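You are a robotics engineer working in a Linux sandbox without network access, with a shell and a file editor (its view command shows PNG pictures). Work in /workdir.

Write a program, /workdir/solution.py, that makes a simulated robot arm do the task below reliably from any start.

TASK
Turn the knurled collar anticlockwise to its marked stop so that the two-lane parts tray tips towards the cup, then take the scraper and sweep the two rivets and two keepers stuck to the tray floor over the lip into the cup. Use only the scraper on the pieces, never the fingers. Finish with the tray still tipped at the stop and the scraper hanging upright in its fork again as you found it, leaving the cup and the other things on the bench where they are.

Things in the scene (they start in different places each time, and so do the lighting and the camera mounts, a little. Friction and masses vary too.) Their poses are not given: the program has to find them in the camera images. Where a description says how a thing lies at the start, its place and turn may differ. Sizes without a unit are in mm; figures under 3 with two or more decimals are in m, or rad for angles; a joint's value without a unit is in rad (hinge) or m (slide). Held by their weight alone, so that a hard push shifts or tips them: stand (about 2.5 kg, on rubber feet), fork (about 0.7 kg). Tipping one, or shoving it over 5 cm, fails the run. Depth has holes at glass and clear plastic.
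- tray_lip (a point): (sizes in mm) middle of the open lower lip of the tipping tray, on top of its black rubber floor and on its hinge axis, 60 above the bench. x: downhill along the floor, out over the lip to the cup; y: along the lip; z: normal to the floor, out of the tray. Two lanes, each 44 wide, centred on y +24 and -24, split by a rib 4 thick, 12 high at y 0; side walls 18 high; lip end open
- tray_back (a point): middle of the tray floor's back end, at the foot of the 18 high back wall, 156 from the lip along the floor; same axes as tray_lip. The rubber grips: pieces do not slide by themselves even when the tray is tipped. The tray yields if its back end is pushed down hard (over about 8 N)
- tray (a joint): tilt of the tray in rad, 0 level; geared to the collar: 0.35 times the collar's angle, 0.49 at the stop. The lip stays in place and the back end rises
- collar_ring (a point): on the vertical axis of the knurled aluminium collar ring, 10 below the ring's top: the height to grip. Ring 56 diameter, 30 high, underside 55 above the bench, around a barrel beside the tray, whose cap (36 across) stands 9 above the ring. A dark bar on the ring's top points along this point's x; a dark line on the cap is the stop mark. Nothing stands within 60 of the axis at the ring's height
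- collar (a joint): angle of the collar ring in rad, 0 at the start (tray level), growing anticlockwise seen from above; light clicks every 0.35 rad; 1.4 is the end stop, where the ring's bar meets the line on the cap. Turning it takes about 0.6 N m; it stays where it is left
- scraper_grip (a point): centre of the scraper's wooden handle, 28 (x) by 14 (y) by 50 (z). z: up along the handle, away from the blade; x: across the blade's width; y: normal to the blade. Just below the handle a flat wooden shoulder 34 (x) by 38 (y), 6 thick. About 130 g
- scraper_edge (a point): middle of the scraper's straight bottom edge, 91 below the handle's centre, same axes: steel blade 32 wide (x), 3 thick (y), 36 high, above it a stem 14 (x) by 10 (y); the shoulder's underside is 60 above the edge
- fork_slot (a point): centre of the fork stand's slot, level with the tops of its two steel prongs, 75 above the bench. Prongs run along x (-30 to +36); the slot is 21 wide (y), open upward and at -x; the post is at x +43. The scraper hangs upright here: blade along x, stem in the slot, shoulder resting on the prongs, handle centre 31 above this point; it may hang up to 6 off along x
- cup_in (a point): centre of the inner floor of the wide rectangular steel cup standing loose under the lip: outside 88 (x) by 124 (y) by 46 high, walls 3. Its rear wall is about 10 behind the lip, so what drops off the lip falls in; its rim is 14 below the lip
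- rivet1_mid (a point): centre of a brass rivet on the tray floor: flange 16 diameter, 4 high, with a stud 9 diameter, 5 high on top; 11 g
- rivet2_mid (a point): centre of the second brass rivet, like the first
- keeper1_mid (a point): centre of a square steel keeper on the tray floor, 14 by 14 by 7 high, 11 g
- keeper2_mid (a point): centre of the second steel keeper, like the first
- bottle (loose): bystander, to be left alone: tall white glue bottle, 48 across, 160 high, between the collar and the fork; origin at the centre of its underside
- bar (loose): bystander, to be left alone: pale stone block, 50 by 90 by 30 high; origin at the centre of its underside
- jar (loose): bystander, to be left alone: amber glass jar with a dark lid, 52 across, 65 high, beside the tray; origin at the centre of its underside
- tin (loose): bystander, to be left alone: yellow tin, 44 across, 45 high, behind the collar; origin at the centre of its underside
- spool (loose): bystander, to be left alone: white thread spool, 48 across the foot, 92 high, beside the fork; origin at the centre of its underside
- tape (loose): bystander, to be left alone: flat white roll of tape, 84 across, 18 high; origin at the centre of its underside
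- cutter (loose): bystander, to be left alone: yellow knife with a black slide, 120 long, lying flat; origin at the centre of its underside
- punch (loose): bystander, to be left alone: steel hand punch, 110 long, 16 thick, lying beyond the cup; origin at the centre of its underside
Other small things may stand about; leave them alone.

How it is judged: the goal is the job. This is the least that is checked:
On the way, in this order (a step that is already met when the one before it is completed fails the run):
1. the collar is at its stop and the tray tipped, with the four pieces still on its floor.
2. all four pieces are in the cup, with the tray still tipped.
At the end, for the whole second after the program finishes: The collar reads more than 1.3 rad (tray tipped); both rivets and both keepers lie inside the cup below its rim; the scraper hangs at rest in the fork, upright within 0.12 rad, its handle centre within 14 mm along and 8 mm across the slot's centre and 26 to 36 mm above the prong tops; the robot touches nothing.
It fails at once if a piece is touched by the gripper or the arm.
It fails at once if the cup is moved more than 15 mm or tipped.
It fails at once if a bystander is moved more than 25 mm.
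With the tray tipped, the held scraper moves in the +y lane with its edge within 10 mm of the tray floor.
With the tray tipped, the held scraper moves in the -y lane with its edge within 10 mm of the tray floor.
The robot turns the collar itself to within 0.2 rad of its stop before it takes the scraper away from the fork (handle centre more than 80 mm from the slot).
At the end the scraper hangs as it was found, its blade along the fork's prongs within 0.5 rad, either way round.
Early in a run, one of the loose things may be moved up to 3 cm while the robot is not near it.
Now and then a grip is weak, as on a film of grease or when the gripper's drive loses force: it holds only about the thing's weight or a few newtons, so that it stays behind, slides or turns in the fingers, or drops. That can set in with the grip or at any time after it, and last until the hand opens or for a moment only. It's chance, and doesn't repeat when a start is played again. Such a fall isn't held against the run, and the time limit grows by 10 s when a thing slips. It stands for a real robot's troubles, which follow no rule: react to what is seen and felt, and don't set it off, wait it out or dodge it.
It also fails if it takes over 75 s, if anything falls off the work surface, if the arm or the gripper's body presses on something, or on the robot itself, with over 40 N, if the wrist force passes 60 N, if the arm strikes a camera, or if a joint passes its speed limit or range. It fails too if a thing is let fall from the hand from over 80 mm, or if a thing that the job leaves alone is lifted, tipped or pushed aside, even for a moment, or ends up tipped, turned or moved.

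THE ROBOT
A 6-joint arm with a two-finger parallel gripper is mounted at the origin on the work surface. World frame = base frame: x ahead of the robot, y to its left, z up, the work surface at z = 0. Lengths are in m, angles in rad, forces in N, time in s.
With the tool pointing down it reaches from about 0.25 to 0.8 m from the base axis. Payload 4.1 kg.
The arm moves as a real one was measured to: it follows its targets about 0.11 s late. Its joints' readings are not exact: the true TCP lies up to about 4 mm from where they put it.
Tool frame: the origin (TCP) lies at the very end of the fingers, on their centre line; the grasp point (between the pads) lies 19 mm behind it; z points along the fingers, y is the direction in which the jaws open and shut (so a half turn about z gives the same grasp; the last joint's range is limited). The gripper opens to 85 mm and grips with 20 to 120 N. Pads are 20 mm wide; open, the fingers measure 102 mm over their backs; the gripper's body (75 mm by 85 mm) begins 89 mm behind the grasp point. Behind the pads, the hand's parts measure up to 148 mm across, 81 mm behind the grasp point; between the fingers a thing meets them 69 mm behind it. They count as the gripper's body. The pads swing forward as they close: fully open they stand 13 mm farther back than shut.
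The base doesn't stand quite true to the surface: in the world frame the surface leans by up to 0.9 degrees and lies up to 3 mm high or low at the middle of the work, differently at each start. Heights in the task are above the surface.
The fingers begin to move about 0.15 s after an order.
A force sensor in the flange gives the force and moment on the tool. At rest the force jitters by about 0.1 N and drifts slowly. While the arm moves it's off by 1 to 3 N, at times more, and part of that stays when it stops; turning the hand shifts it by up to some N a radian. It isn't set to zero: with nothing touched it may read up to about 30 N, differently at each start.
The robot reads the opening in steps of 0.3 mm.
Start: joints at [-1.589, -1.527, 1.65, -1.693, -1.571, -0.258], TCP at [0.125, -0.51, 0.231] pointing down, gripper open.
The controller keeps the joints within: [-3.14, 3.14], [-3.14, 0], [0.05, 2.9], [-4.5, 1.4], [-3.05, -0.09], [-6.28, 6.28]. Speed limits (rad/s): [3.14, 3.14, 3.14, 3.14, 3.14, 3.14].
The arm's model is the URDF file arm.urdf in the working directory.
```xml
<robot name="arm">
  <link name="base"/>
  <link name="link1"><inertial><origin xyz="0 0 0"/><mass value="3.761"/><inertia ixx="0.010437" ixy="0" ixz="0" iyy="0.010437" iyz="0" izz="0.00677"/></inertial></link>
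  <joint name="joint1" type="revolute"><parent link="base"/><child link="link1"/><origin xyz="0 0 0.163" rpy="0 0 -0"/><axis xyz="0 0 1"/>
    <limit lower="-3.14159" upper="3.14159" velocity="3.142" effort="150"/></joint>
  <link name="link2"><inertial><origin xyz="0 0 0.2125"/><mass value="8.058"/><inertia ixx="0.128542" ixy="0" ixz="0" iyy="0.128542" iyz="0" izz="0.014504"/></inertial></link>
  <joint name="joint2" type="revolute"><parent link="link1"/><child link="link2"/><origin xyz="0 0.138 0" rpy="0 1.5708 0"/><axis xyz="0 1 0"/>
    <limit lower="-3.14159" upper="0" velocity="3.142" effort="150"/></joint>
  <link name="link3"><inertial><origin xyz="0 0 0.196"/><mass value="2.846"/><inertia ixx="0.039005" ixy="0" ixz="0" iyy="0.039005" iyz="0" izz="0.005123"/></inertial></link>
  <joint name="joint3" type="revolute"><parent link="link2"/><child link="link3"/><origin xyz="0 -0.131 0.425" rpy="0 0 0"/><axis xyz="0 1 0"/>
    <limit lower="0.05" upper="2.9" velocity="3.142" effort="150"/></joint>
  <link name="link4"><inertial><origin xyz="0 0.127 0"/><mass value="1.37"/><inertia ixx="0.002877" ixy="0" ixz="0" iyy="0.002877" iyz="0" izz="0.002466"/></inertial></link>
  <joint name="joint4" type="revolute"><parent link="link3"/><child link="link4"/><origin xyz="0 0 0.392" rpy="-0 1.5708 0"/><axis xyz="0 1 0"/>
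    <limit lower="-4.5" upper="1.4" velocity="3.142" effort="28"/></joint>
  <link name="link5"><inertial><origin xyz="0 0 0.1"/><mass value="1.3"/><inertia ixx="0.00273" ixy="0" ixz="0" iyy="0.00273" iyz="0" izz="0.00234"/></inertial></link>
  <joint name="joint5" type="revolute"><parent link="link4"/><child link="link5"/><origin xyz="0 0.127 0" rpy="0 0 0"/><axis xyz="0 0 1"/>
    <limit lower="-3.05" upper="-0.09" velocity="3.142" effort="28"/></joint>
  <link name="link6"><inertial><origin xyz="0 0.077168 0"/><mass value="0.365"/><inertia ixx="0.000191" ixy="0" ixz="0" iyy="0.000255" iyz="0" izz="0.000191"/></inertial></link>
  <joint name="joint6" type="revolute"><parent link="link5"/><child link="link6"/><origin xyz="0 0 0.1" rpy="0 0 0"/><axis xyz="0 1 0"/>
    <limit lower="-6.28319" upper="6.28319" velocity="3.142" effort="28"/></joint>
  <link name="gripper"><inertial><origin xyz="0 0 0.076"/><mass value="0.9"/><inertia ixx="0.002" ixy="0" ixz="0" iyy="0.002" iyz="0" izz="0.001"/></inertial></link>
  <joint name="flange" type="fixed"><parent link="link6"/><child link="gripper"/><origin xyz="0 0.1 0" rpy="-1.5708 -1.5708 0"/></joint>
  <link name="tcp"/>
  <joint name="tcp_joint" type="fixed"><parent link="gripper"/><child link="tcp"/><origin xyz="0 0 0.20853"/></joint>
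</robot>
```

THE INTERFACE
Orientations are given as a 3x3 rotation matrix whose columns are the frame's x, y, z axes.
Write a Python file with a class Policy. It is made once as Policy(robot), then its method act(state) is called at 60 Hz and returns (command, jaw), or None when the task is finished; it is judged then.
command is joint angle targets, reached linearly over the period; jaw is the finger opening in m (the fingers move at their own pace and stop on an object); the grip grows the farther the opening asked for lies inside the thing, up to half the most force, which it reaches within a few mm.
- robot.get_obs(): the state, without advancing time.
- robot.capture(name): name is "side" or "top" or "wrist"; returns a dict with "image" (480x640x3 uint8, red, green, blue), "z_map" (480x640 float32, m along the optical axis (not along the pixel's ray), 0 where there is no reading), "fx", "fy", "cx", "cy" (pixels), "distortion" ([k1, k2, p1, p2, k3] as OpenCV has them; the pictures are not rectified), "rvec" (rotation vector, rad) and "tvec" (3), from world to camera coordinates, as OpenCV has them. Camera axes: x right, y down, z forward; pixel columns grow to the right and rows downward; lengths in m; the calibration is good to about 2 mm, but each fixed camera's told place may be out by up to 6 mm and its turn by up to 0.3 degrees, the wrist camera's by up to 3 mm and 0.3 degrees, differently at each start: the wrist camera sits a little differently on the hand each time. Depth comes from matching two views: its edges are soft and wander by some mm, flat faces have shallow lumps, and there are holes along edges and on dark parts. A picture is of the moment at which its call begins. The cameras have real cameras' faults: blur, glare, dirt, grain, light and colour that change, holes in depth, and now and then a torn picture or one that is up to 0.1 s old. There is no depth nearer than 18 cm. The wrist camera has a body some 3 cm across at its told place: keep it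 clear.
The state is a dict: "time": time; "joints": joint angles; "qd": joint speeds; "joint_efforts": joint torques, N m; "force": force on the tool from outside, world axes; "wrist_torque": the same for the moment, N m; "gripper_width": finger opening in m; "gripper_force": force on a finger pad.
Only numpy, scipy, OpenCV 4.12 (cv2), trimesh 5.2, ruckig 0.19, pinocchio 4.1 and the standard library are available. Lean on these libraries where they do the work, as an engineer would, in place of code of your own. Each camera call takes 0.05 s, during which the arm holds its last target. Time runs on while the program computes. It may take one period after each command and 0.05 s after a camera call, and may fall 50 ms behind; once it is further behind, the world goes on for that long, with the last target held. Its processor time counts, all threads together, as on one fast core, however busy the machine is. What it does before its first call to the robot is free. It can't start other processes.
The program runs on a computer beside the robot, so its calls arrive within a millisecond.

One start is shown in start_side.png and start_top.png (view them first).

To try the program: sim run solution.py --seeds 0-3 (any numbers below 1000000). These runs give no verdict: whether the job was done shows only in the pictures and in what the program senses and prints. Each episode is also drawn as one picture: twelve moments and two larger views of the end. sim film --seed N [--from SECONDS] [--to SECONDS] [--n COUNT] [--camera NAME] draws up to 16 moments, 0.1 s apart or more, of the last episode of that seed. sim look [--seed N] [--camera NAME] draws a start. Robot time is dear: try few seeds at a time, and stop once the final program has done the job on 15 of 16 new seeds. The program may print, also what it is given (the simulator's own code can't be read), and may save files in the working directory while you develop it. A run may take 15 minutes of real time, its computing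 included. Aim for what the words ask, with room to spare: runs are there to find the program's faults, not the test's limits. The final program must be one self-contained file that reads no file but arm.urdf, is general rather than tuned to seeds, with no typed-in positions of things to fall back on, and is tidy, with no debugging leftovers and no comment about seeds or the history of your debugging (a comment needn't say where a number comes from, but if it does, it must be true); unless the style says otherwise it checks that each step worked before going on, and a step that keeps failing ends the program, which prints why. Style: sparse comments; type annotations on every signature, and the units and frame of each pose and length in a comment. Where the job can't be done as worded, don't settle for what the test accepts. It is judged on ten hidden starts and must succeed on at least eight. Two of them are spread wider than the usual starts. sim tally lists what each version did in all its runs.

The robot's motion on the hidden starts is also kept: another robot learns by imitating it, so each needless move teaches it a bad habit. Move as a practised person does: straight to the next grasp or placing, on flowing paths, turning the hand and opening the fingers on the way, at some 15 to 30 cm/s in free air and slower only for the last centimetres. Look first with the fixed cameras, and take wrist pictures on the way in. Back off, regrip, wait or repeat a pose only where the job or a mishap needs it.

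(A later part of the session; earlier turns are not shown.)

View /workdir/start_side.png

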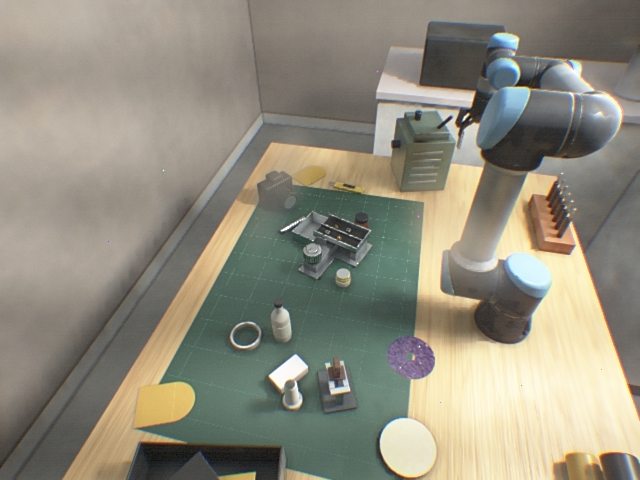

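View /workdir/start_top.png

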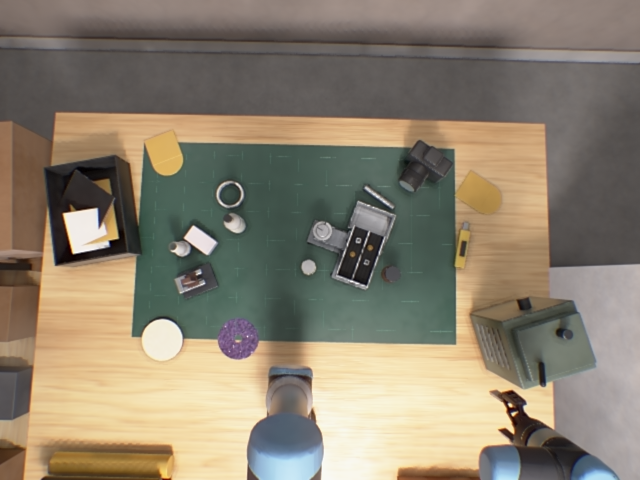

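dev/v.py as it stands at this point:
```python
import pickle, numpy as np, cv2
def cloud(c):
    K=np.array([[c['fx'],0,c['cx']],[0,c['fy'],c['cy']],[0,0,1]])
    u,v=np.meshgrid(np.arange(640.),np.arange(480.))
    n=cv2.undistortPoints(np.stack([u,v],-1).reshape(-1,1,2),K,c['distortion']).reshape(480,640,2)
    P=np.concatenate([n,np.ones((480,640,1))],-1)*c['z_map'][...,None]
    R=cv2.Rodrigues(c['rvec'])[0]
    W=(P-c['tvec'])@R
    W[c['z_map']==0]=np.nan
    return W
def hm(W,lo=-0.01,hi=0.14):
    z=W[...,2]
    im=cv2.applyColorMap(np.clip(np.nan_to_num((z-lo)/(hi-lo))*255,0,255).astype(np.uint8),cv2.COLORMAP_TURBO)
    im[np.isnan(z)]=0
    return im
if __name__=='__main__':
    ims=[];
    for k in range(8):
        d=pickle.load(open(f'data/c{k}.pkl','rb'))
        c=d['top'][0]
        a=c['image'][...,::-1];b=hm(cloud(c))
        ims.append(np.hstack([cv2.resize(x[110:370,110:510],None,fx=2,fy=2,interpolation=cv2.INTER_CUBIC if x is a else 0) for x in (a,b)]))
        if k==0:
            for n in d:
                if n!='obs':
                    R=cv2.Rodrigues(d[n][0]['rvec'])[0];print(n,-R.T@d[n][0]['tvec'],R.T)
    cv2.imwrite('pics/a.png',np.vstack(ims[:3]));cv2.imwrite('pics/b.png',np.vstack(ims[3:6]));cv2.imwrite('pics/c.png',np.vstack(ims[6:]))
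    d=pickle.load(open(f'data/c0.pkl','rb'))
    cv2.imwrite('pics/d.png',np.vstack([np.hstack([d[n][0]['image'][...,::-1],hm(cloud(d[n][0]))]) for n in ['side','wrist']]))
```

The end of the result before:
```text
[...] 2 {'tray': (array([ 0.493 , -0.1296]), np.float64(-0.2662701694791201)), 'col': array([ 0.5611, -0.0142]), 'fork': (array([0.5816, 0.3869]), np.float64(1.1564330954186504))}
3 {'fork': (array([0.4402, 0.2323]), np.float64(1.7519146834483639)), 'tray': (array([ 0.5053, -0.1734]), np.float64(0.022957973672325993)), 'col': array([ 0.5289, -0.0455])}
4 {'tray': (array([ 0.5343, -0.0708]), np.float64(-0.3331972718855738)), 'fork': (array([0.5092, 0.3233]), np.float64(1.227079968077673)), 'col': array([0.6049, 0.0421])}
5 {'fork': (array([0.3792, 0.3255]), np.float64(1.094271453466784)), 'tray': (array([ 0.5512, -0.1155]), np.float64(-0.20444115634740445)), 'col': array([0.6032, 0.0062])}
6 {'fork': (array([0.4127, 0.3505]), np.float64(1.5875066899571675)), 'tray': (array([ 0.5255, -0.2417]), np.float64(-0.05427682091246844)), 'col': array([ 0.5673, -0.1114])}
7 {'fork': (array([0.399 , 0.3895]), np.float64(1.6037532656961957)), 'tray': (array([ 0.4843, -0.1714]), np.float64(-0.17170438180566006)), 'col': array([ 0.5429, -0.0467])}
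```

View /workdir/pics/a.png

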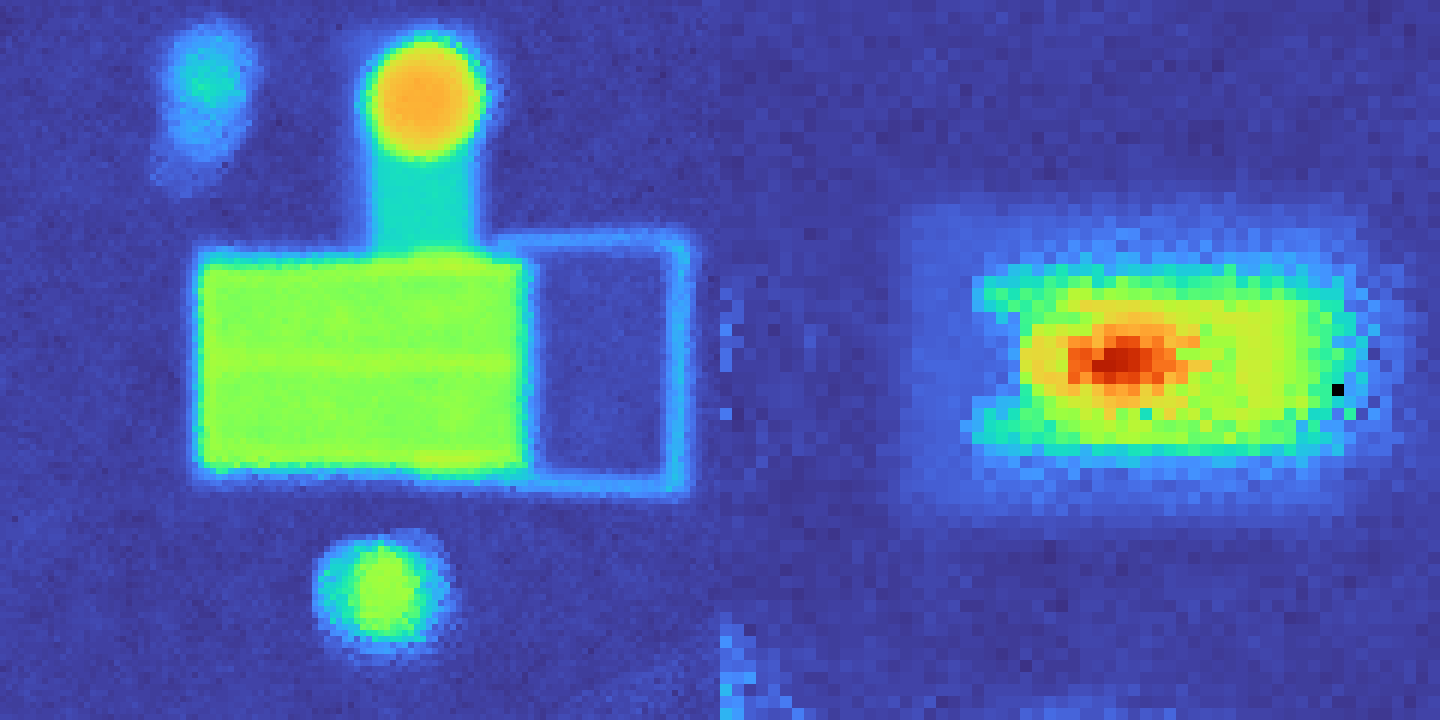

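```bash
cd /workdir; cat > dev/core.py <<'E'
import numpy as np, cv2, pinocchio as pin, pickle, os, time
from scipy.spatial.transform import Rotation
DT=1/60
W=np.array([1,1,1,.15,.15,.15])
def rot(a): return Rotation.from_euler('ZXY',a).as_matrix()@np.diag([1.,-1,-1])
def plan(p0,v0,way,acc=.8):
    pts=[p0*W];sp=[];bl=[0]
    s0=np.linalg.norm(v0*W)
    if s0>1e-3:
        d=s0*s0/acc+1e-3; pts.append((p0+v0/s0*d)*W);sp.append(s0);bl.append(d)
    for p,v,b in way:
        if np.linalg.norm(p*W-pts[-1])>1e-5: pts.append(p*W);sp.append(v);bl.append(b)
    if len(pts)<2: return np.array([p0])
    pts=np.array(pts);seg=np.diff(pts,axis=0);L=np.linalg.norm(seg,axis=1);u=seg/L[:,None];bl[-1]=0
    bl=np.array(bl,float);sh=np.minimum(1,L/np.maximum(bl[:-1]+bl[1:],1e-9))
    X=[pts[:1]];V=[[s0]];t=np.linspace(0,1,31)[1:,None]
    for i in range(len(L)):
        a=X[-1][-1];b=pts[i+1]-u[i]*bl[i+1]*sh[i]
        if np.linalg.norm(b-a)>1e-5: X.append(a+(b-a)*t);V.append(np.full(30,sp[i]))
        if bl[i+1]>0:
            c=pts[i+1]+u[i+1]*bl[i+1]*sh[i+1]
            X.append((1-t)**2*b+2*t*(1-t)*pts[i+1]+t*t*c);V.append(np.full(30,max(sp[i],sp[i+1])))
    X=np.vstack(X);V=np.concatenate(V);d=np.diff(X,axis=0);ds=np.linalg.norm(d,axis=1);T=d/ds[:,None]
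    k=2*np.linalg.norm(np.diff(T,axis=0),axis=1)/(ds[1:]+ds[:-1])
    V[1:-1]=np.minimum(V[1:-1],np.sqrt(1.5*acc/(k+1e-9)));V[-1]=0
    for i in range(len(ds)): V[i+1]=min(V[i+1],np.sqrt(V[i]**2+2*acc*ds[i]))
    for i in reversed(range(len(ds))): V[i]=min(V[i],np.sqrt(V[i+1]**2+2*acc*ds[i]))
    tt=np.r_[0,np.cumsum(2*ds/(V[1:]+V[:-1]))]
    from scipy.interpolate import CubicHermiteSpline
    s=np.r_[0,np.cumsum(ds)];ss=CubicHermiteSpline(tt,s,V)(np.minimum(np.arange(DT,tt[-1]+DT,DT),tt[-1]))
    return np.stack([np.interp(ss,s,x) for x in X.T],1)/W
import scipy.interpolate
class Base:
    def __init__(s,robot):
        s.m=pin.buildModelFromUrdf('arm.urdf');s.D=s.m.createData();s.f=s.m.getFrameId('tcp');s.r=robot
        s.st=robot.get_obs();s.q=s.st['joints'].copy();T=s.fk(s.q)
        s.pose=np.r_[T[:3,3],Rotation.from_matrix(T[:3,:3]@np.diag([1.,-1,-1])).as_euler('ZXY')];s.vel=np.zeros(6);s.jaw=.085
        s.caps=[];s.log=[];s.tag='';s.gen=s.job()
    def fk(s,q):
        pin.framesForwardKinematics(s.m,s.D,q);return s.D.oMf[s.f].homogeneous
    def act(s,st):
        s.st=st
        try: next(s.gen)
        except StopIteration:
            pickle.dump((s.caps,s.log),open(f'/workdir/data/{s.name}.pkl','wb'));return None
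        G=pin.SE3(rot(s.pose[3:]),s.pose[:3])
        for _ in range(3):
            J=pin.computeFrameJacobian(s.m,s.D,s.q,s.f);pin.framesForwardKinematics(s.m,s.D,s.q)
            s.q=s.q+np.linalg.solve(J,pin.log6(s.D.oMf[s.f].actInv(G)).vector)
        s.log.append(dict(st,tag=s.tag,cmd=s.pose.copy(),tcp=s.fk(st['joints']),jaw=s.jaw))
        return s.q,s.jaw
    def go(s,way,until=None):
        for p in plan(s.pose,s.vel,way):
            s.vel=(p-s.pose)/DT;s.pose=p;yield
            if until and until(): return True
        s.vel=np.zeros(6)
    def wait(s,t):
        s.vel=np.zeros(6)
        for _ in range(round(t/DT)): yield
    def cap(s,n,tag):
        o=s.r.get_obs();c=s.r.capture(n);c.update(tag=tag,cam=n,obs=o,tcp=s.fk(o['joints']));s.caps.append(c);return c
def which(c):
    for k in range(8):
        if np.allclose(pickle.load(open(f'/workdir/data/c{k}.pkl','rb'))['top'][0]['tvec'],c['tvec']): return k
E
cat > dev/e1.py <<'E'
import sys; sys.path.insert(0,'/workdir/dev')
from core import *
class Policy(Base):
    def job(s):
        k=which(s.cap('top','top'));s.name=f'e1_{k}';r=pickle.load(open('/workdir/data/rough.pk','rb'))[k]
        s.cap('wrist','start')
        ty=r['tray'][1];P=lambda xy,z,y:np.array([*xy,z,y,0,0])
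        y=ty-np.pi/2-.7
        yield from s.go([(P(r['col'],.2,y),.3,0)]);yield from s.wait(.3);s.cap('wrist','col1')
        yield from s.go([(P(r['col'],.12,y),.1,0)],lambda:s.pose[2]<.16);s.cap('wrist','col_mov')
        yield from s.go([(P(r['col'],.14,y),.1,0)]);yield from s.wait(.3);s.cap('wrist','col2')
        f,fy=r['fork'];fy-=np.pi;s.jaw=.05
        yield from s.go([(P(r['col'],.22,y),.3,.05),(P(f,.22,fy),.3,0)]);yield from s.wait(.3);s.cap('wrist','fork1');s.cap('top','top2')
        yield from s.go([(P(f,.17,fy),.1,0)]);yield from s.wait(.3);s.cap('wrist','fork2')
E
sim run dev/e1.py --seeds 0,4,5 | cut -c1-200
cat > dev/show.py <<'E'
import sys; sys.path.insert(0,'dev')
from v import *
caps,log=pickle.load(open(f'data/{sys.argv[1]}.pkl','rb'))
r=[np.hstack([c['image'][...,::-1],hm(cloud(c),-.01,.16)]) for c in caps if c['tag'] in sys.argv[3:]]
cv2.imwrite(sys.argv[2],np.vstack(r))
E
python dev/show.py e1_0 pics/a.png col1 col2 fork1 fork2;python dev/show.py e1_4 pics/b.png col1 col_mov fork1 fork2
```

View /workdir/pics/a.png

View /workdir/pics/b.png

```text
seed 0: ran (9.03 s)
  peaks (forces smoothed over 0.04 s; joint_speed as a share of its limit): {'wrist_N': 1.59, 'joint_speed': 0.4}
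seed 4: ran (8.87 s)
  peaks (forces smoothed over 0.04 s; joint_speed as a share of its limit): {'wrist_N': 1.6, 'joint_speed': 0.38}
seed 5: ran (9.03 s)
  peaks (forces smoothed over 0.04 s; joint_speed as a share of its limit): {'wrist_N': 1.61, 'joint_speed': 0.36}
seed 0 drawn, picture: /workdir/pics/film_11_0.png
seed 4 drawn, picture: /workdir/pics/film_11_4.png
seed 5 drawn, picture: /workdir/pics/film_11_5.png
3 run
```

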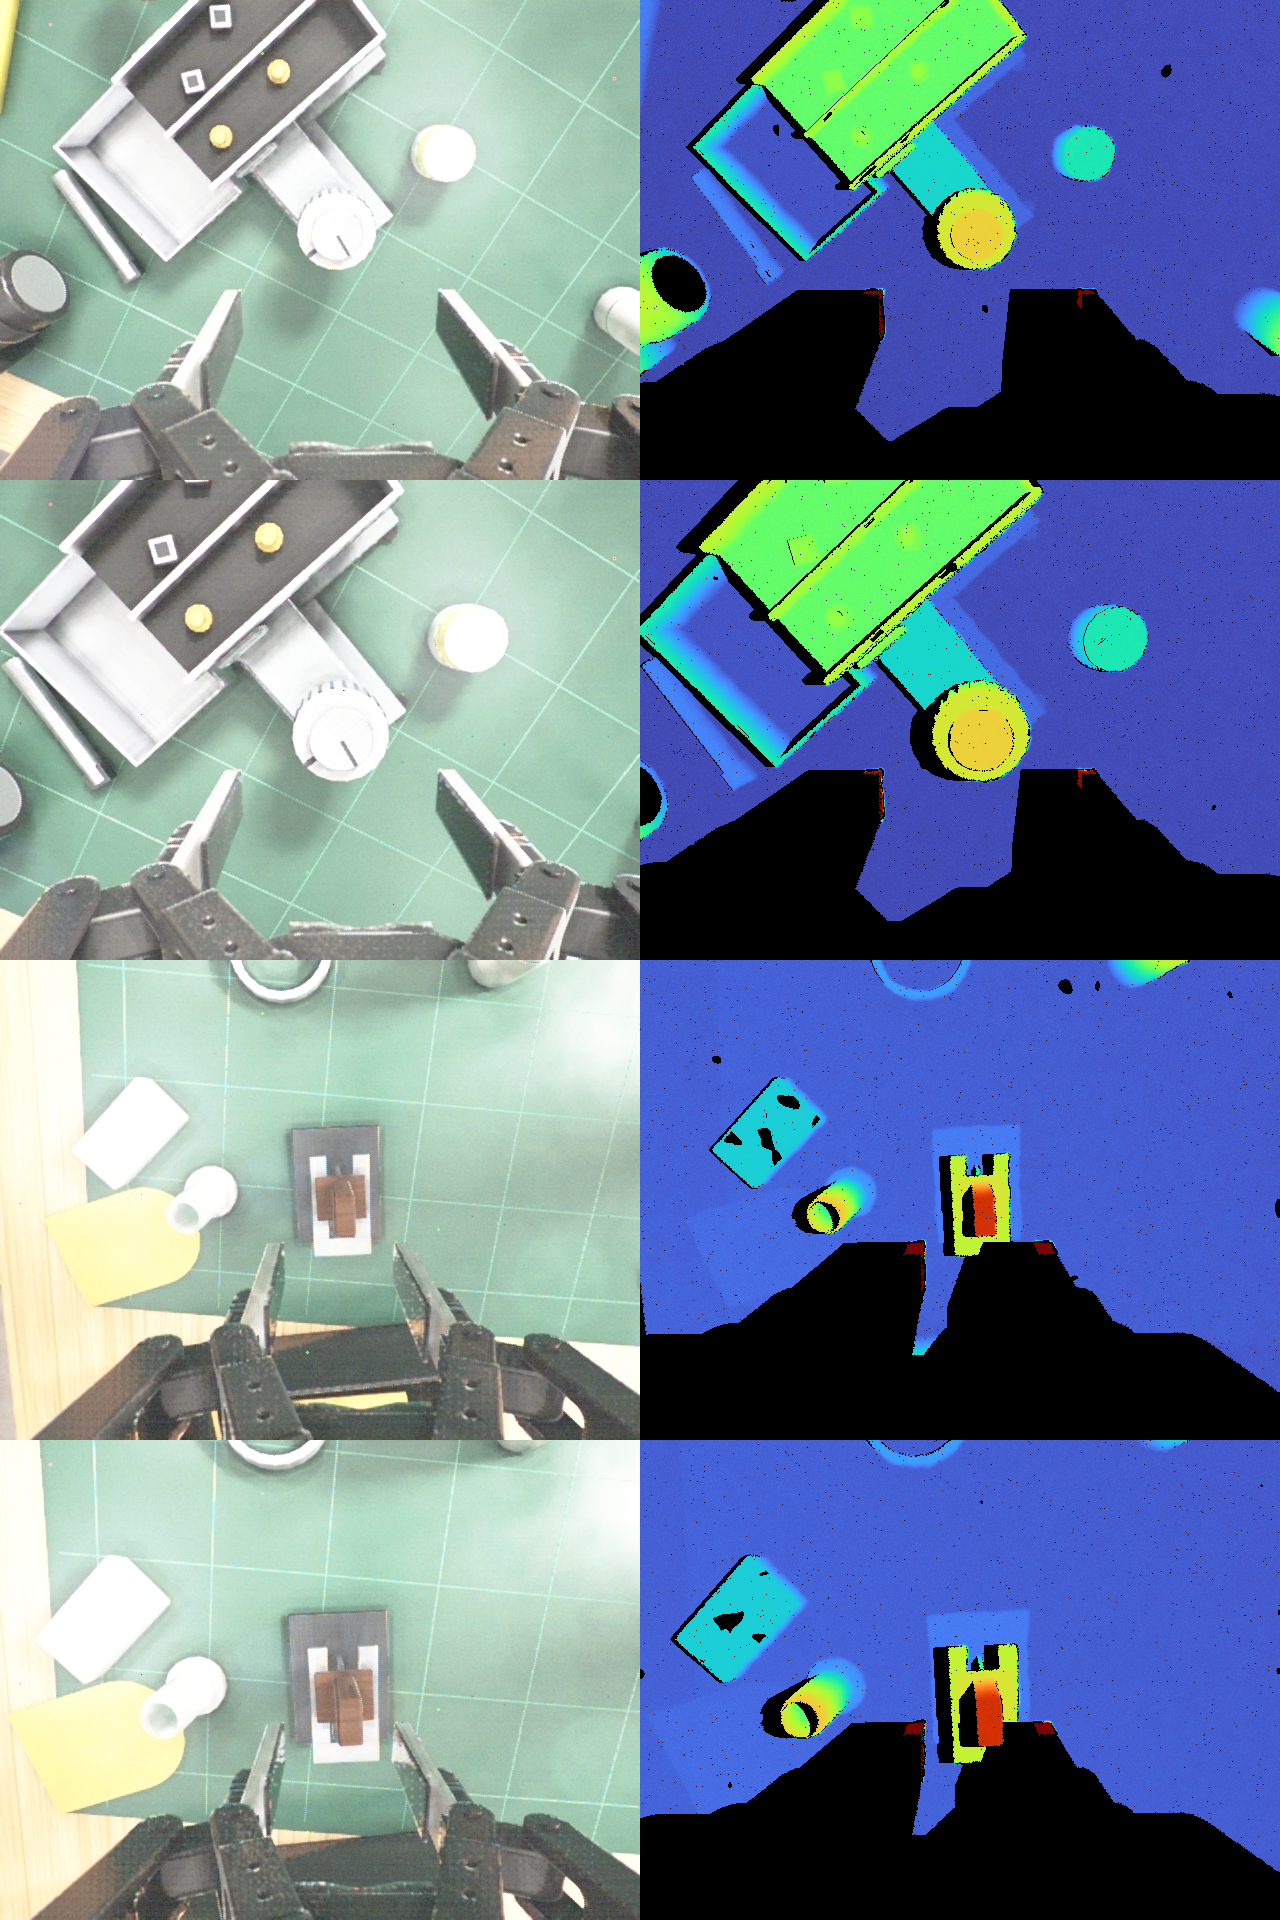

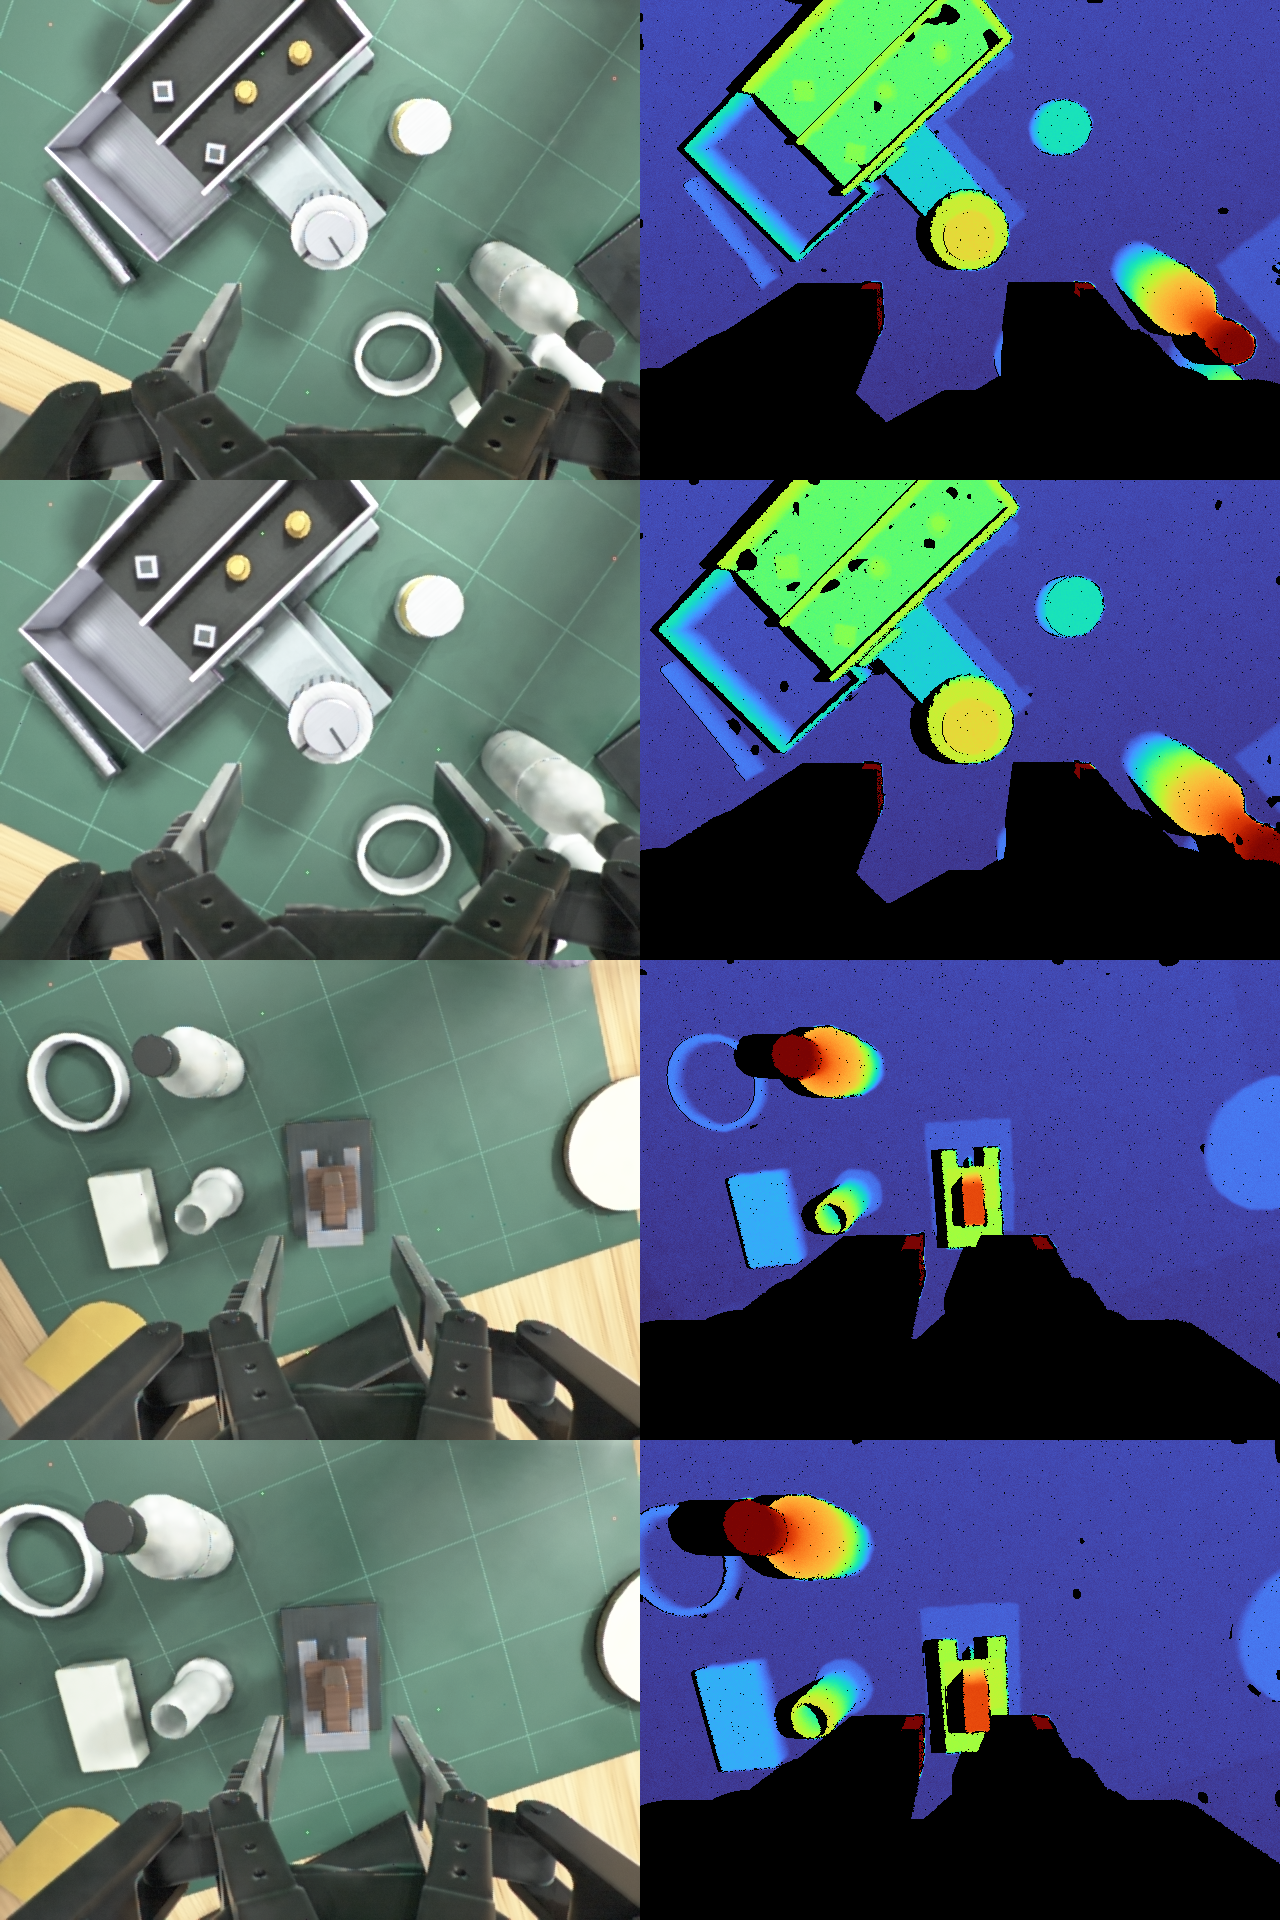

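```bash
cd /workdir; cat > dev/v4.py <<'E'
import sys; sys.path.insert(0,'dev')
from v import *
np.set_printoptions(precision=4,suppress=True,linewidth=150)
R=pickle.load(open('data/rough.pk','rb'))
def level(P):
    X=np.c_[P[:,:2],np.ones(len(P))];ok=abs(P[:,2])<.02
    for t in(.005,.003,.002):
        co=np.linalg.lstsq(X[ok],P[ok,2],rcond=None)[0];ok=abs(P[:,2]-X@co)<t
    n=np.r_[-co[:2],1];n/=np.linalg.norm(n);return co,n
rows=[]
for k in(0,4,5):
    caps,log=pickle.load(open(f'data/e1_{k}.pkl','rb'));row=[]
    for c in caps:
        if c['tag'] not in('col1','col2','col_mov','fork1','fork2'): continue
        P=cloud(c).reshape(-1,3);ok=np.isfinite(P[:,2]);P=P[ok];col=c['image'].reshape(-1,3)[ok]
        o,yaw=R[k]['tray' if c['tag'][0]=='c' else 'fork']
        co,n=level(P[np.linalg.norm(P[:,:2]-o,axis=1)<.2]);o=np.r_[o,co@np.r_[o,1]]
        x=np.array([np.cos(yaw),np.sin(yaw),0]);x-=n*(x@n);Q=(P-o)@np.stack([x,np.cross(n,x),n],1)
        if c['tag'][0]=='c':
            m=(Q[:,2]>.08)&(np.linalg.norm(Q[:,:2]-[.032,.13],axis=1)<.04);cap=m&(Q[:,2]>.09)
            fl=(abs(Q[:,0])<.07)&(abs(abs(Q[:,1])-.024)<.012)
            print(k,c['tag'],co[:2],o[2].round(4),'ring',Q[m].mean(0),'cap',np.median(Q[cap],0),'floor',np.median(Q[fl,2]))
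        else:
            m=(Q[:,2]>.125)&(np.linalg.norm(Q[:,:2],axis=1)<.03);print(k,c['tag'],co[:2],o[2].round(4),np.median(Q[m],0))
        if c['tag'] in('col1','fork1','fork2'):
            s,cx=(2000,[0.03,.04]) if c['tag'][0]=='c' else (4000,[0,0])
            im=np.zeros((600,600,3),np.uint8);i=np.argsort(Q[:,2]);Q=Q[i];uv=((Q[:,:2]-cx)*[s,-s]+300).astype(int);ok=(uv>=0).all(1)&(uv<598).all(1)
            cc=hm(Q[:,None,:],0,.135)[:,0]
            for (u,v),z in zip(uv[ok],cc[ok]): im[v:v+2,u:u+2]=z
            for g in range(0,600,40): im[g+20,::4]=255;im[::4,g+20]=255
            row.append(im)
    rows.append(np.hstack(row))
cv2.imwrite('pics/a.png',np.vstack(rows))
caps,log=pickle.load(open(f'data/e1_0.pkl','rb'))
for l in log[::12]: print(round(l['time'],2),l['force']-log[0]['force'],l['wrist_torque']-log[0]['wrist_torque'],l['cmd'][:3]-l['tcp'][:3,3])
E
python dev/v4.py
```

View /workdir/pics/a.png

```text
0 col1 [ 0.0004 -0.0007] 0.0042 ring [0.0252 0.1235 0.0875] cap [0.0258 0.1252 0.0921] floor 0.05934652178368871
0 col_mov [ 0.0003 -0.0009] 0.0042 ring [0.0248 0.1239 0.0875] cap [0.0259 0.1252 0.0921] floor 0.05935027310977375
0 col2 [ 0.0004 -0.0024] 0.0045 ring [0.0247 0.1235 0.0876] cap [0.0257 0.1252 0.0921] floor 0.059147625357078966
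0 fork1 [0.0054 0.0049] 0.0089 [-0.0001  0.0058  0.1302]
0 fork2 [0.0053 0.005 ] 0.009 [0.0015 0.006  0.13  ]
4 col1 [-0.0075 -0.01  ] 0.0029 ring [0.0285 0.1226 0.0876] cap [0.0294 0.1239 0.0921] floor 0.05938453760038762
4 col_mov [-0.0075 -0.0102] 0.003 ring [0.0282 0.1225 0.0876] cap [0.0292 0.1241 0.0921] floor 0.05934283484817994
4 col2 [-0.0072 -0.0116] 0.0033 ring [0.0283 0.1223 0.0875] cap [0.0294 0.1244 0.092 ] floor 0.05916194100844246
4 fork1 [-0.0067 -0.0079] 0.0011 [-0.0054 -0.0007  0.1301]
4 fork2 [-0.0066 -0.0079] 0.0012 [-0.0046 -0.0003  0.13  ]
5 col1 [-0.0019  0.0067] 0.0006 ring [0.0206 0.1233 0.0896] cap [0.021  0.1244 0.0919] floor 0.05928470202260204
5 col_mov [-0.0019  0.0065] 0.0006 ring [0.0205 0.1235 0.0887] cap [0.0212 0.1245 0.0919] floor 0.05923708678732818
5 col2 [-0.0014  0.0053] 0.0007 ring [0.0201 0.1232 0.0882] cap [0.0211 0.1247 0.0919] floor 0.059057209425511875
5 fork1 [0.0012 0.0062] 0.0045 [-0.0092  0.0003  0.1299]
5 fork2 [0.0015 0.0065] 0.0045 [-0.0084  0.0005  0.1298]
0.0 [0. 0. 0.] [0. 0. 0.] [ 0.0001  0.0001 -0.    ]
0.3 [-1.3452 -0.8248  0.2858] [-0.0968  0.11    0.0051] [ 0.01    0.0084 -0.0006]
0.5 [-0.5671 -0.8801  0.468 ] [-0.0697  0.0805  0.0067] [ 0.023   0.0196 -0.0016]
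0.7 [-0.0748 -0.7454  0.059 ] [ 0.0284 -0.0343  0.0023] [ 0.0257  0.0221 -0.0019]
0.9 [ 1.1649 -1.6326 -0.3169] [ 0.0573 -0.0801  0.0016] [ 0.0257  0.0221 -0.0019]
1.1 [ 2.6467 -1.4863 -0.3554] [ 0.0735 -0.1081  0.0161] [ 0.0257  0.0222 -0.0019]
1.3 [ 1.9883 -2.256  -0.2831] [ 0.0943 -0.1605  0.0164] [ 0.0258  0.0222 -0.0019]
1.5 [ 4.176  -1.6405 -0.0565] [ 0.1028 -0.2115  0.0118] [ 0.0258  0.0222 -0.0019]
1.7 [ 4.3608 -3.4607 -0.108 ] [ 0.0946 -0.2531  0.009 ] [ 0.0258  0.0222 -0.0019]
1.9 [ 5.3572 -4.5841  0.0339] [ 0.069  -0.3007 -0.0009] [ 0.0258  0.0222 -0.0019]
2.1 [ 4.821  -5.1413  0.8253] [ 0.0618 -0.3461 -0.0178] [ 0.0258  0.0222 -0.002 ]
2.3 [ 5.8532 -4.441   0.5933] [ 0.1275 -0.4755 -0.0202] [ 0.0166  0.0142 -0.0012]
2.5 [ 5.8296 -5.9597 -0.3249] [ 0.1188 -0.5108 -0.0282] [ 0.0032  0.0027 -0.0001]
2.7 [ 5.5663 -6.272  -0.2037] [ 0.0258 -0.4229 -0.0154] [0.0001 0.     0.    ]
2.95 [ 5.6207 -6.406   0.6216] [ 0.0464 -0.4232 -0.0091] [-0.0001  0.     -0.0051]
3.15 [ 5.886  -6.2977  0.0537] [ 0.0429 -0.4204 -0.0195] [-0.0001  0.     -0.0119]
3.4 [ 5.1939 -6.434  -0.322 ] [ 0.0561 -0.3997 -0.0169] [ 0.0001 -0.0001 -0.0079]
3.6 [ 5.2224 -6.2254 -0.9107] [ 0.0496 -0.4246 -0.0153] [-0.      0.     -0.0069]
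3.8 [ 5.7004 -6.2883  0.1358] [ 0.0425 -0.4238 -0.0173] [ 0.0001 -0.     -0.0001]
4.05 [ 5.6299 -6.3324 -0.1106] [ 0.041  -0.4316 -0.0168] [ 0.     -0.      0.0027]
4.25 [ 5.9246 -6.8459 -1.152 ] [ 0.0446 -0.4338 -0.0202] [ 0.0002 -0.0001  0.0204]
4.45 [ 6.0486 -6.6788 -0.4464] [-0.0876 -0.4138 -0.0198] [0.0016 0.0131 0.0211]
4.65 [ 6.1357 -6.9804  0.4752] [-0.0765 -0.3708 -0.007 ] [0.004  0.0317 0.0024]
4.85 [ 5.5629 -6.2203 -0.6226] [ 0.0644 -0.3653 -0.0049] [0.0044 0.0336 0.    ]
5.05 [ 4.833  -4.787  -0.4733] [ 0.0772 -0.3074  0.0072] [ 0.0044  0.0336 -0.    ]
5.25 [ 4.408  -5.5936  0.5983] [ 0.0586 -0.2467  0.0012] [ 0.0044  0.0337 -0.    ]
5.45 [ 3.4178 -2.7005  0.4051] [ 0.0814 -0.2151  0.0186] [ 0.0044  0.0337 -0.0001]
5.65 [ 2.4934 -2.0007  0.8025] [ 0.0564 -0.1724  0.0122] [ 0.0044  0.0337 -0.0001]
5.85 [ 2.7712 -1.9351 -0.3364] [ 0.0457 -0.1217  0.0095] [ 0.0044  0.0337 -0.0001]
6.05 [ 1.8574 -0.5506  0.2957] [ 0.0838 -0.0798  0.0132] [ 0.0039  0.0301 -0.0001]
6.25 [0.4123 0.0181 0.2472] [ 0.1441 -0.0768  0.0126] [0.0018 0.0135 0.0001]
6.45 [ 0.7377 -0.0372 -0.1013] [ 0.0591 -0.0554 -0.0015] [0.0002 0.0007 0.0001]
6.65 [ 0.6625 -0.6019 -0.144 ] [ 0.0004 -0.0481  0.0046] [ 0.     -0.     -0.0001]
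6.95 [ 0.5333 -0.2645  1.4434] [ 0.0064 -0.0486  0.0022] [-0.0002 -0.0001 -0.0108]
7.15 [1.1059 0.2129 1.1451] [-0.004  -0.0509  0.0046] [-0.0001 -0.     -0.012 ]
7.35 [ 1.429  -0.1168  0.4177] [ 0.0073 -0.0624  0.0013] [ 0.      0.     -0.0069]
7.55 [ 1.1286 -0.0093  0.3905] [ 0.0189 -0.052   0.0067] [ 0.0001  0.     -0.0001]
```

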